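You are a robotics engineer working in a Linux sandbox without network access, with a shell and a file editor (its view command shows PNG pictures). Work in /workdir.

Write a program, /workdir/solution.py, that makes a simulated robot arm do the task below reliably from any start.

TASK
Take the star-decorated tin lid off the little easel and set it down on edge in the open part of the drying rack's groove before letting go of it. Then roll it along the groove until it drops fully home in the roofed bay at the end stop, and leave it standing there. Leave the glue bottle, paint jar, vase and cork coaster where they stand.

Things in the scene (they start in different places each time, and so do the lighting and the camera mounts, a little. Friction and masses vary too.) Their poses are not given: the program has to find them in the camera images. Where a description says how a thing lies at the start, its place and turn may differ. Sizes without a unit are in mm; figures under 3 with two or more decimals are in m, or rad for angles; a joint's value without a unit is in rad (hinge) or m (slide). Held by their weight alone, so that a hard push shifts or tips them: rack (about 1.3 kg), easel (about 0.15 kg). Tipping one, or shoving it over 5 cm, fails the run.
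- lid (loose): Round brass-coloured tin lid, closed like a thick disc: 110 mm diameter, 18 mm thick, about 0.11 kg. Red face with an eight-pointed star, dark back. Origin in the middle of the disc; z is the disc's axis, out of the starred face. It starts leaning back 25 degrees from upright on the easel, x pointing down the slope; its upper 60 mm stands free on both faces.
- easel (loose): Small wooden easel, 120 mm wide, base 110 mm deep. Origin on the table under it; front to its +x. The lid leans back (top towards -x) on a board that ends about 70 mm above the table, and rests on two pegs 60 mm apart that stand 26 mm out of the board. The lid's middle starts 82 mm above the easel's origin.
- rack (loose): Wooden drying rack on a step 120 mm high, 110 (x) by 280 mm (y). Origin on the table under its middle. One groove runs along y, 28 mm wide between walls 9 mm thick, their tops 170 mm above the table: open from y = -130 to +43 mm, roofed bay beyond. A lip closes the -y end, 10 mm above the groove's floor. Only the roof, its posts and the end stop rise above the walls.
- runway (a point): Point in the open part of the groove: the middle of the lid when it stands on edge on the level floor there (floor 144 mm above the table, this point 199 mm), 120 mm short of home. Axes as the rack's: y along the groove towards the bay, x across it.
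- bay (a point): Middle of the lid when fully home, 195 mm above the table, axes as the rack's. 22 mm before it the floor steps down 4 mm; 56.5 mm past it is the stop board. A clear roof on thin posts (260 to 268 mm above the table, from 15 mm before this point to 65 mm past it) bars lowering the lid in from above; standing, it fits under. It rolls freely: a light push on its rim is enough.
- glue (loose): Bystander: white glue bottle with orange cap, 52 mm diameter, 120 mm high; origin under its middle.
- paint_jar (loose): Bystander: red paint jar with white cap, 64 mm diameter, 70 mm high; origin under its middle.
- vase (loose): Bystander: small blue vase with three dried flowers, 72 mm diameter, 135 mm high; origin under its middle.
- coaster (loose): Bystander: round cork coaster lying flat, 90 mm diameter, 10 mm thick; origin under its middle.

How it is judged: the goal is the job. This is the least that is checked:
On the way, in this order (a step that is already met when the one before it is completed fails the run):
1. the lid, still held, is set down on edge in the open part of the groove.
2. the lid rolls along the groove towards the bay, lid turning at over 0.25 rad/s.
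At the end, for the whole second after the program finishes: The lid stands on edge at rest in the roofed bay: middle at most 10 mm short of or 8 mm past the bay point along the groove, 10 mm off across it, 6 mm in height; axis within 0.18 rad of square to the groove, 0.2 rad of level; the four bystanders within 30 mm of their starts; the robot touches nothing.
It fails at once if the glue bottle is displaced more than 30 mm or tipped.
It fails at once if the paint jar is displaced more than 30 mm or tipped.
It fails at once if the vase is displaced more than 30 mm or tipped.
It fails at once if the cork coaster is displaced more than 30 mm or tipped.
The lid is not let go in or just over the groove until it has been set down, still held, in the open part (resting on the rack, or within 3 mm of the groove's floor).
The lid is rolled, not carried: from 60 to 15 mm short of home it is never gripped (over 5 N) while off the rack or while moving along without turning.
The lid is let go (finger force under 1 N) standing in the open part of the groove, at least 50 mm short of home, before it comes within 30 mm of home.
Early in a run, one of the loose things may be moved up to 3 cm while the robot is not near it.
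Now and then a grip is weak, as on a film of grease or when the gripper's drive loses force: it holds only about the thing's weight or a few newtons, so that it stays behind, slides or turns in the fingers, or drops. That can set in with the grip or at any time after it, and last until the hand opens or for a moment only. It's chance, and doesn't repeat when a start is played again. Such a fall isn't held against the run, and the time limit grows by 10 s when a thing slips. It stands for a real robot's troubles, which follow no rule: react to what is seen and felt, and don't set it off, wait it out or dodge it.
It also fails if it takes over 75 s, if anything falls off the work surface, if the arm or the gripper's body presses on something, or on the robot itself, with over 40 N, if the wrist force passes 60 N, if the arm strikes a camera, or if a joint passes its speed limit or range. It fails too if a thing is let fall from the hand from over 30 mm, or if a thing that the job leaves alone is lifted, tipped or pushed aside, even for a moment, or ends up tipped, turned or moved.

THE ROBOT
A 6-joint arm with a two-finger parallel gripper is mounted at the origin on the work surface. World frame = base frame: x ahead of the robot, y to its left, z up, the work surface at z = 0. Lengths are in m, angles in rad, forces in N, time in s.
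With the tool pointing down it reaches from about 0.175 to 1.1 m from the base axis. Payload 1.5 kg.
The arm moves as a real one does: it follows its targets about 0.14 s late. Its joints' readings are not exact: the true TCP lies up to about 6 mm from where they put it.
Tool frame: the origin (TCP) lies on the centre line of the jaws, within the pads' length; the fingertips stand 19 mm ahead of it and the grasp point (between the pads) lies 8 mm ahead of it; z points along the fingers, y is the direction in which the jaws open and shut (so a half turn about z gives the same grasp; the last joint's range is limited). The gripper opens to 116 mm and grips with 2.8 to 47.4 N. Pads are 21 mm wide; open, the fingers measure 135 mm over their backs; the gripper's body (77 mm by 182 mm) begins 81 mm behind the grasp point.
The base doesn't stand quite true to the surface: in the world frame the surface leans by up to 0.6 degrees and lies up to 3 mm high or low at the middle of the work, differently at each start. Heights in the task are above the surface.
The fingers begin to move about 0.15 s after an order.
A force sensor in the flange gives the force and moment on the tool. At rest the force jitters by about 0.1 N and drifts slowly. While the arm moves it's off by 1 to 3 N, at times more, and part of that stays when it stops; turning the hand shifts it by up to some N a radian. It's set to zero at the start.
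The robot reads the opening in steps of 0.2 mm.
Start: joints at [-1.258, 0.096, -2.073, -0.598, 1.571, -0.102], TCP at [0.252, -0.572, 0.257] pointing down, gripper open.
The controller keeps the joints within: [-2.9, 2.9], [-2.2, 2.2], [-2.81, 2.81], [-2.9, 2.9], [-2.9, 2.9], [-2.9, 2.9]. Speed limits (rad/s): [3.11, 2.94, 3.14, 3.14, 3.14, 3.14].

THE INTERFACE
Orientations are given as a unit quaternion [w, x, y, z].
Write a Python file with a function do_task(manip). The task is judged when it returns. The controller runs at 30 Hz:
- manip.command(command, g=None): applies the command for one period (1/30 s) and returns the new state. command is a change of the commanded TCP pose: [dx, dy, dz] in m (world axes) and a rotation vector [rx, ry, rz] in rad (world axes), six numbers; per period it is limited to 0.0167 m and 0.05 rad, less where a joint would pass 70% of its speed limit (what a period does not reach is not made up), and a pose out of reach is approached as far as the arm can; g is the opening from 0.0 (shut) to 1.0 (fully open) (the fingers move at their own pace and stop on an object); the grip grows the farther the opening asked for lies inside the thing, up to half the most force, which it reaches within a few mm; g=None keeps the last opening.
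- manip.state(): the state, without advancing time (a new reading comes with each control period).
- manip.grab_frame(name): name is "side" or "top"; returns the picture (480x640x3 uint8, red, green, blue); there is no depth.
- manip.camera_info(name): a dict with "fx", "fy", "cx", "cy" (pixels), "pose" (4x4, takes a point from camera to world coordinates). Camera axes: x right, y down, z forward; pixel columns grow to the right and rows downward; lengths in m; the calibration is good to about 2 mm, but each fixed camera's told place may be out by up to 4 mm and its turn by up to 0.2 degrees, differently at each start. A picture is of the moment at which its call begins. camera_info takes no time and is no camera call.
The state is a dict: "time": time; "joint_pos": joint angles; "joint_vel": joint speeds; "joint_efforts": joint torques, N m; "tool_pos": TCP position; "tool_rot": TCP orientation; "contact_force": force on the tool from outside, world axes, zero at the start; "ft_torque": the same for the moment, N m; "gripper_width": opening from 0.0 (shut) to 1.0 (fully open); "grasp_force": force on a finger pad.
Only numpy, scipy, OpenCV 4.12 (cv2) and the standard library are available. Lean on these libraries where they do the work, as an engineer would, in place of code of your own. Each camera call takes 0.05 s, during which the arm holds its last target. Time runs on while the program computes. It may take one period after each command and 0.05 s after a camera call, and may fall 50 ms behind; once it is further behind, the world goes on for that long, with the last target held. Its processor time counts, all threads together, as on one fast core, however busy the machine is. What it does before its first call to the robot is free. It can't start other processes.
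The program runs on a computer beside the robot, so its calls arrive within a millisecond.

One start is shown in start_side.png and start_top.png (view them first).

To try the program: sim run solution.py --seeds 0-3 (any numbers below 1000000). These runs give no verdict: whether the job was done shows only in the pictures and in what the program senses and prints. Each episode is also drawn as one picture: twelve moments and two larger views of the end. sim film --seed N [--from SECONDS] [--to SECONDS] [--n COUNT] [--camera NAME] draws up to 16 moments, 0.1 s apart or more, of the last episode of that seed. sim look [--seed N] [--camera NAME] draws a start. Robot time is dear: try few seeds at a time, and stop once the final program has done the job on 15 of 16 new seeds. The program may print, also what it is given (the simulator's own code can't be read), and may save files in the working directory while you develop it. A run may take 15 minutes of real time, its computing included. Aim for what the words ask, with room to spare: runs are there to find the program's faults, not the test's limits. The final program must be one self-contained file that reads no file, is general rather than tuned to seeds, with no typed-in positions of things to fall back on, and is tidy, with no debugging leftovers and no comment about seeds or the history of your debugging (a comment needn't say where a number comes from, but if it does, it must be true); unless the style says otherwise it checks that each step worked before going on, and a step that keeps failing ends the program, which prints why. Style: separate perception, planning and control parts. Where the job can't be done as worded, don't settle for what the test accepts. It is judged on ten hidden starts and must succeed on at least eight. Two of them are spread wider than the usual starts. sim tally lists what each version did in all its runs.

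```bash
cd /workdir; ls -la; sim --help; nproc; python3 -V
```

View /workdir/start_side.png

View /workdir/start_top.png

```text
total 768
drwxr-xr-x  3 agent agent   4096 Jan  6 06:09 .
drwxr-xr-x 23 root  root    4096 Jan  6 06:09 ..
drwxr-xr-x  2 agent agent   4096 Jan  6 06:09 pics
-rw-r--r--  1 agent agent 394856 Jan  1  1970 start_side.png
-rw-r--r--  1 agent agent 373191 Jan  1  1970 start_top.png
usage: sim [-h] {run,look,film,tally} ...

positional arguments:
  {run,look,film,tally}

options:
  -h, --help            show this help message and exit
4
Python 3.13.15
```

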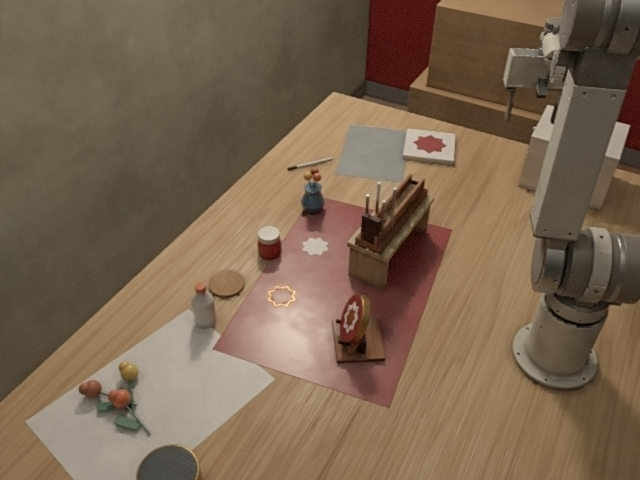

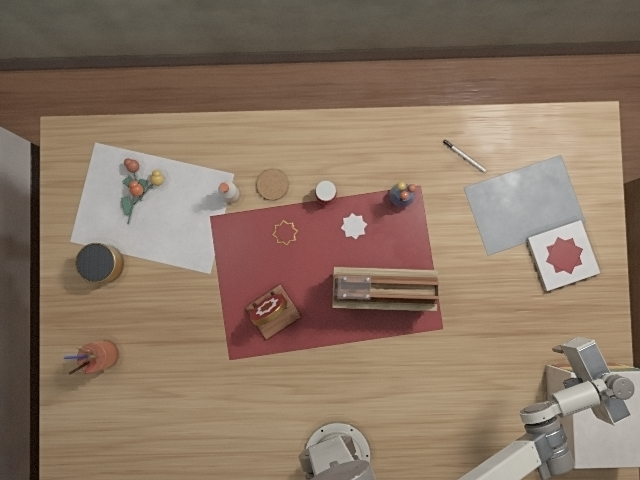

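```bash
cd /workdir; for c in run look film tally; do sim $c --help; done; ls pics; sim look --seed 1; sim tally; python3 -c "import scipy, cv2, numpy; print(scipy.__version__, cv2.__version__, numpy.__version__)"; python3 -c "import matplotlib"
```

```text
usage: sim run [-h] [--seeds SEEDS] [--film] program

positional arguments:
  program

options:
  -h, --help     show this help message and exit
  --seeds SEEDS
  --film
usage: sim look [-h] [--seed SEED] [--camera CAMERA]

options:
  -h, --help       show this help message and exit
  --seed SEED
  --camera CAMERA
usage: sim film [-h] [--seed SEED] [--from START] [--to STOP] [--n N]
                [--camera CAMERA]

options:
  -h, --help       show this help message and exit
  --seed SEED
  --from START
  --to STOP
  --n N
  --camera CAMERA
usage: sim tally [-h] [program]

positional arguments:
  program

options:
  -h, --help  show this help message and exit
picture: /workdir/pics/look_1.png
no runs yet
1.16.1 4.12.0 2.3.5
Traceback (most recent call last):
  File "<string>", line 1, in <module>
    import matplotlib
ModuleNotFoundError: No module named 'matplotlib'
```

View /workdir/pics/look_1.png

```bash
cd /workdir; mkdir -p data dev; cat > dev/grab.py <<'E'
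import numpy as np, cv2, pickle, glob
def do_task(manip):
    d={'state':manip.state()}
    for c in('side','top'):
        d[c]=[manip.grab_frame(c) for _ in range(3)]; d[c+'_info']=manip.camera_info(c)
    n=len(glob.glob('/workdir/data/s*.pkl'))
    pickle.dump(d,open('/workdir/data/s%02d.pkl'%n,'wb'))
    if n==0: print(d['state'],d['side_info'],d['top_info'])
E
time sim run dev/grab.py --seeds 0-1; ls data pics
```

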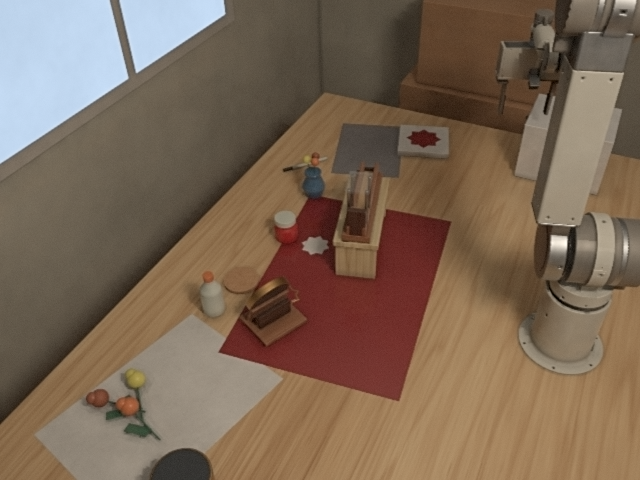

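```text
seed 0: ran (1.6 s)
  peaks (forces smoothed over 0.04 s; joint_speed as a share of its limit): {'wrist_N': 0.02, 'joint_speed': 0.0}
seed 1: ran (1.6 s)
  peaks (forces smoothed over 0.04 s; joint_speed as a share of its limit): {'wrist_N': 0.03, 'joint_speed': 0.0}
  printed:
    {'time': 0.0, 'joint_pos': array([-1.25850224,  0.09602099, -2.07382533, -0.59748279,  1.57079785,
           -0.10249492]), 'joint_vel': array([-0.00036952,  0.0004071 , -0.00116956,  0.00022886,  0.00158174,
            0.00147658]), 'joint_efforts': array([ 1.59794985e-01, -2.86518096e+01,  2.07023042e+01, -2.36378501e+00,
            1.37500752e-02,  5.72742881e-03]), 'tool_pos': array([ 0.25171193, -0.57158939,  0.25668447]), 'tool_rot': array([-4.93617512e-04,  8.37554767e-01, -5.46352815e-01, -6.08583004e-04]), 'contact_force': array([0., 0., 0.]), 'ft_torque': array([0.01016876, 0.00677878, 0.0038317 ]), 'grasp_force': 0.0, 'gripper_width': 0.9992932253059819} {'fx': 627.8430562803834, 'fy': 627.8430562803834, 'cx': 324.20776947652956, 'cy': 235.6168112441157, 'pose': array([[-0.90218185, -0.27697778,  0.33068296,  0.07565042],
           [-0.43125653,  0.59561981, -0.67768344,  1.05261648],
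           [-0.00925807, -0.75400289, -0.65680586,  1.12743226],
           [ 0.        ,  0.        ,  0.        ,  1.        ]])} {'fx': 612.2886375327919, 'fy': 612.2886375327919, 'cx': 319.6398138690114, 'cy': 257.40733473910853, 'pose': array([[-2.05533389e-02, -9.97031572e-01,  7.41997561e-02,
             4.49796213e-01],
           [-9.99788635e-01,  2.05335101e-02, -1.03014829e-03,
             2.95733821e-02],
           [-4.96491067e-04, -7.42052458e-02, -9.97242867e-01,
             1.77590221e+00],
           [ 0.00000000e+00,  0.00000000e+00,  0.00000000e+00,
             1.00000000e+00]])}
2 run
data:
s00.pkl
s01.pkl

pics:
look_1.png

real	0m4.731s
user	0m0.043s
sys	0m0.008s
```

```bash
cd /workdir; rm data/*; cat > dev/grab.py <<'E'
import numpy as np, cv2, pickle, glob
def do_task(manip):
    d={'state':manip.state()}
    for c in('side','top'):
        d[c]=[manip.grab_frame(c) for _ in range(3)]; d[c+'_info']=manip.camera_info(c)
    n='%.4f'%d['side_info']['fx']
    pickle.dump(d,open('/workdir/data/t%s.pkl'%n,'wb'))
    print('ID',n)
E
sim run dev/grab.py --seeds 0-23 > dev/g.log; python3 - <<'E'
import re,os
t=open('/workdir/dev/g.log').read()
for s,i in re.findall(r'seed (\d+):.*?ID (\S+)',t,re.S):
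    os.rename(f'/workdir/data/t{i}.pkl',f'/workdir/data/s{int(s):03d}.pkl')
import pickle,glob,cv2,numpy as np
D=[pickle.load(open(f,'rb')) for f in sorted(glob.glob('/workdir/data/s*.pkl'))]
for c,(x0,y0,x1,y1) in (('top',(170,150,500,400)),('side',(180,140,510,410))):
  for h in range(2):
    T=[cv2.resize(d[c][0][y0:y1,x0:x1,::-1],None,fx=1.4,fy=1.4,interpolation=cv2.INTER_CUBIC) for d in D[h*12:h*12+12]]
    cv2.imwrite(f'/workdir/pics/m_{c}{h}.png',np.vstack([np.hstack(T[i:i+4]) for i in range(0,12,4)]))
E
ls data pics
```

View /workdir/pics/m_top0.png

View /workdir/pics/m_side0.png

View /workdir/pics/m_top1.png

```text
data:
s000.pkl

pics:
look_1.png
Traceback (most recent call last):
  File "<stdin>", line 4, in <module>
FileNotFoundError: [Errno 2] No such file or directory: '/workdir/data/t627.8431.pkl' -> '/workdir/data/s001.pkl'
```

```text
The path /workdir/pics/m_top0.png does not exist. Please provide a valid path.
```

```text
The path /workdir/pics/m_side0.png does not exist. Please provide a valid path.
```

```text
The path /workdir/pics/m_top1.png does not exist. Please provide a valid path.
```

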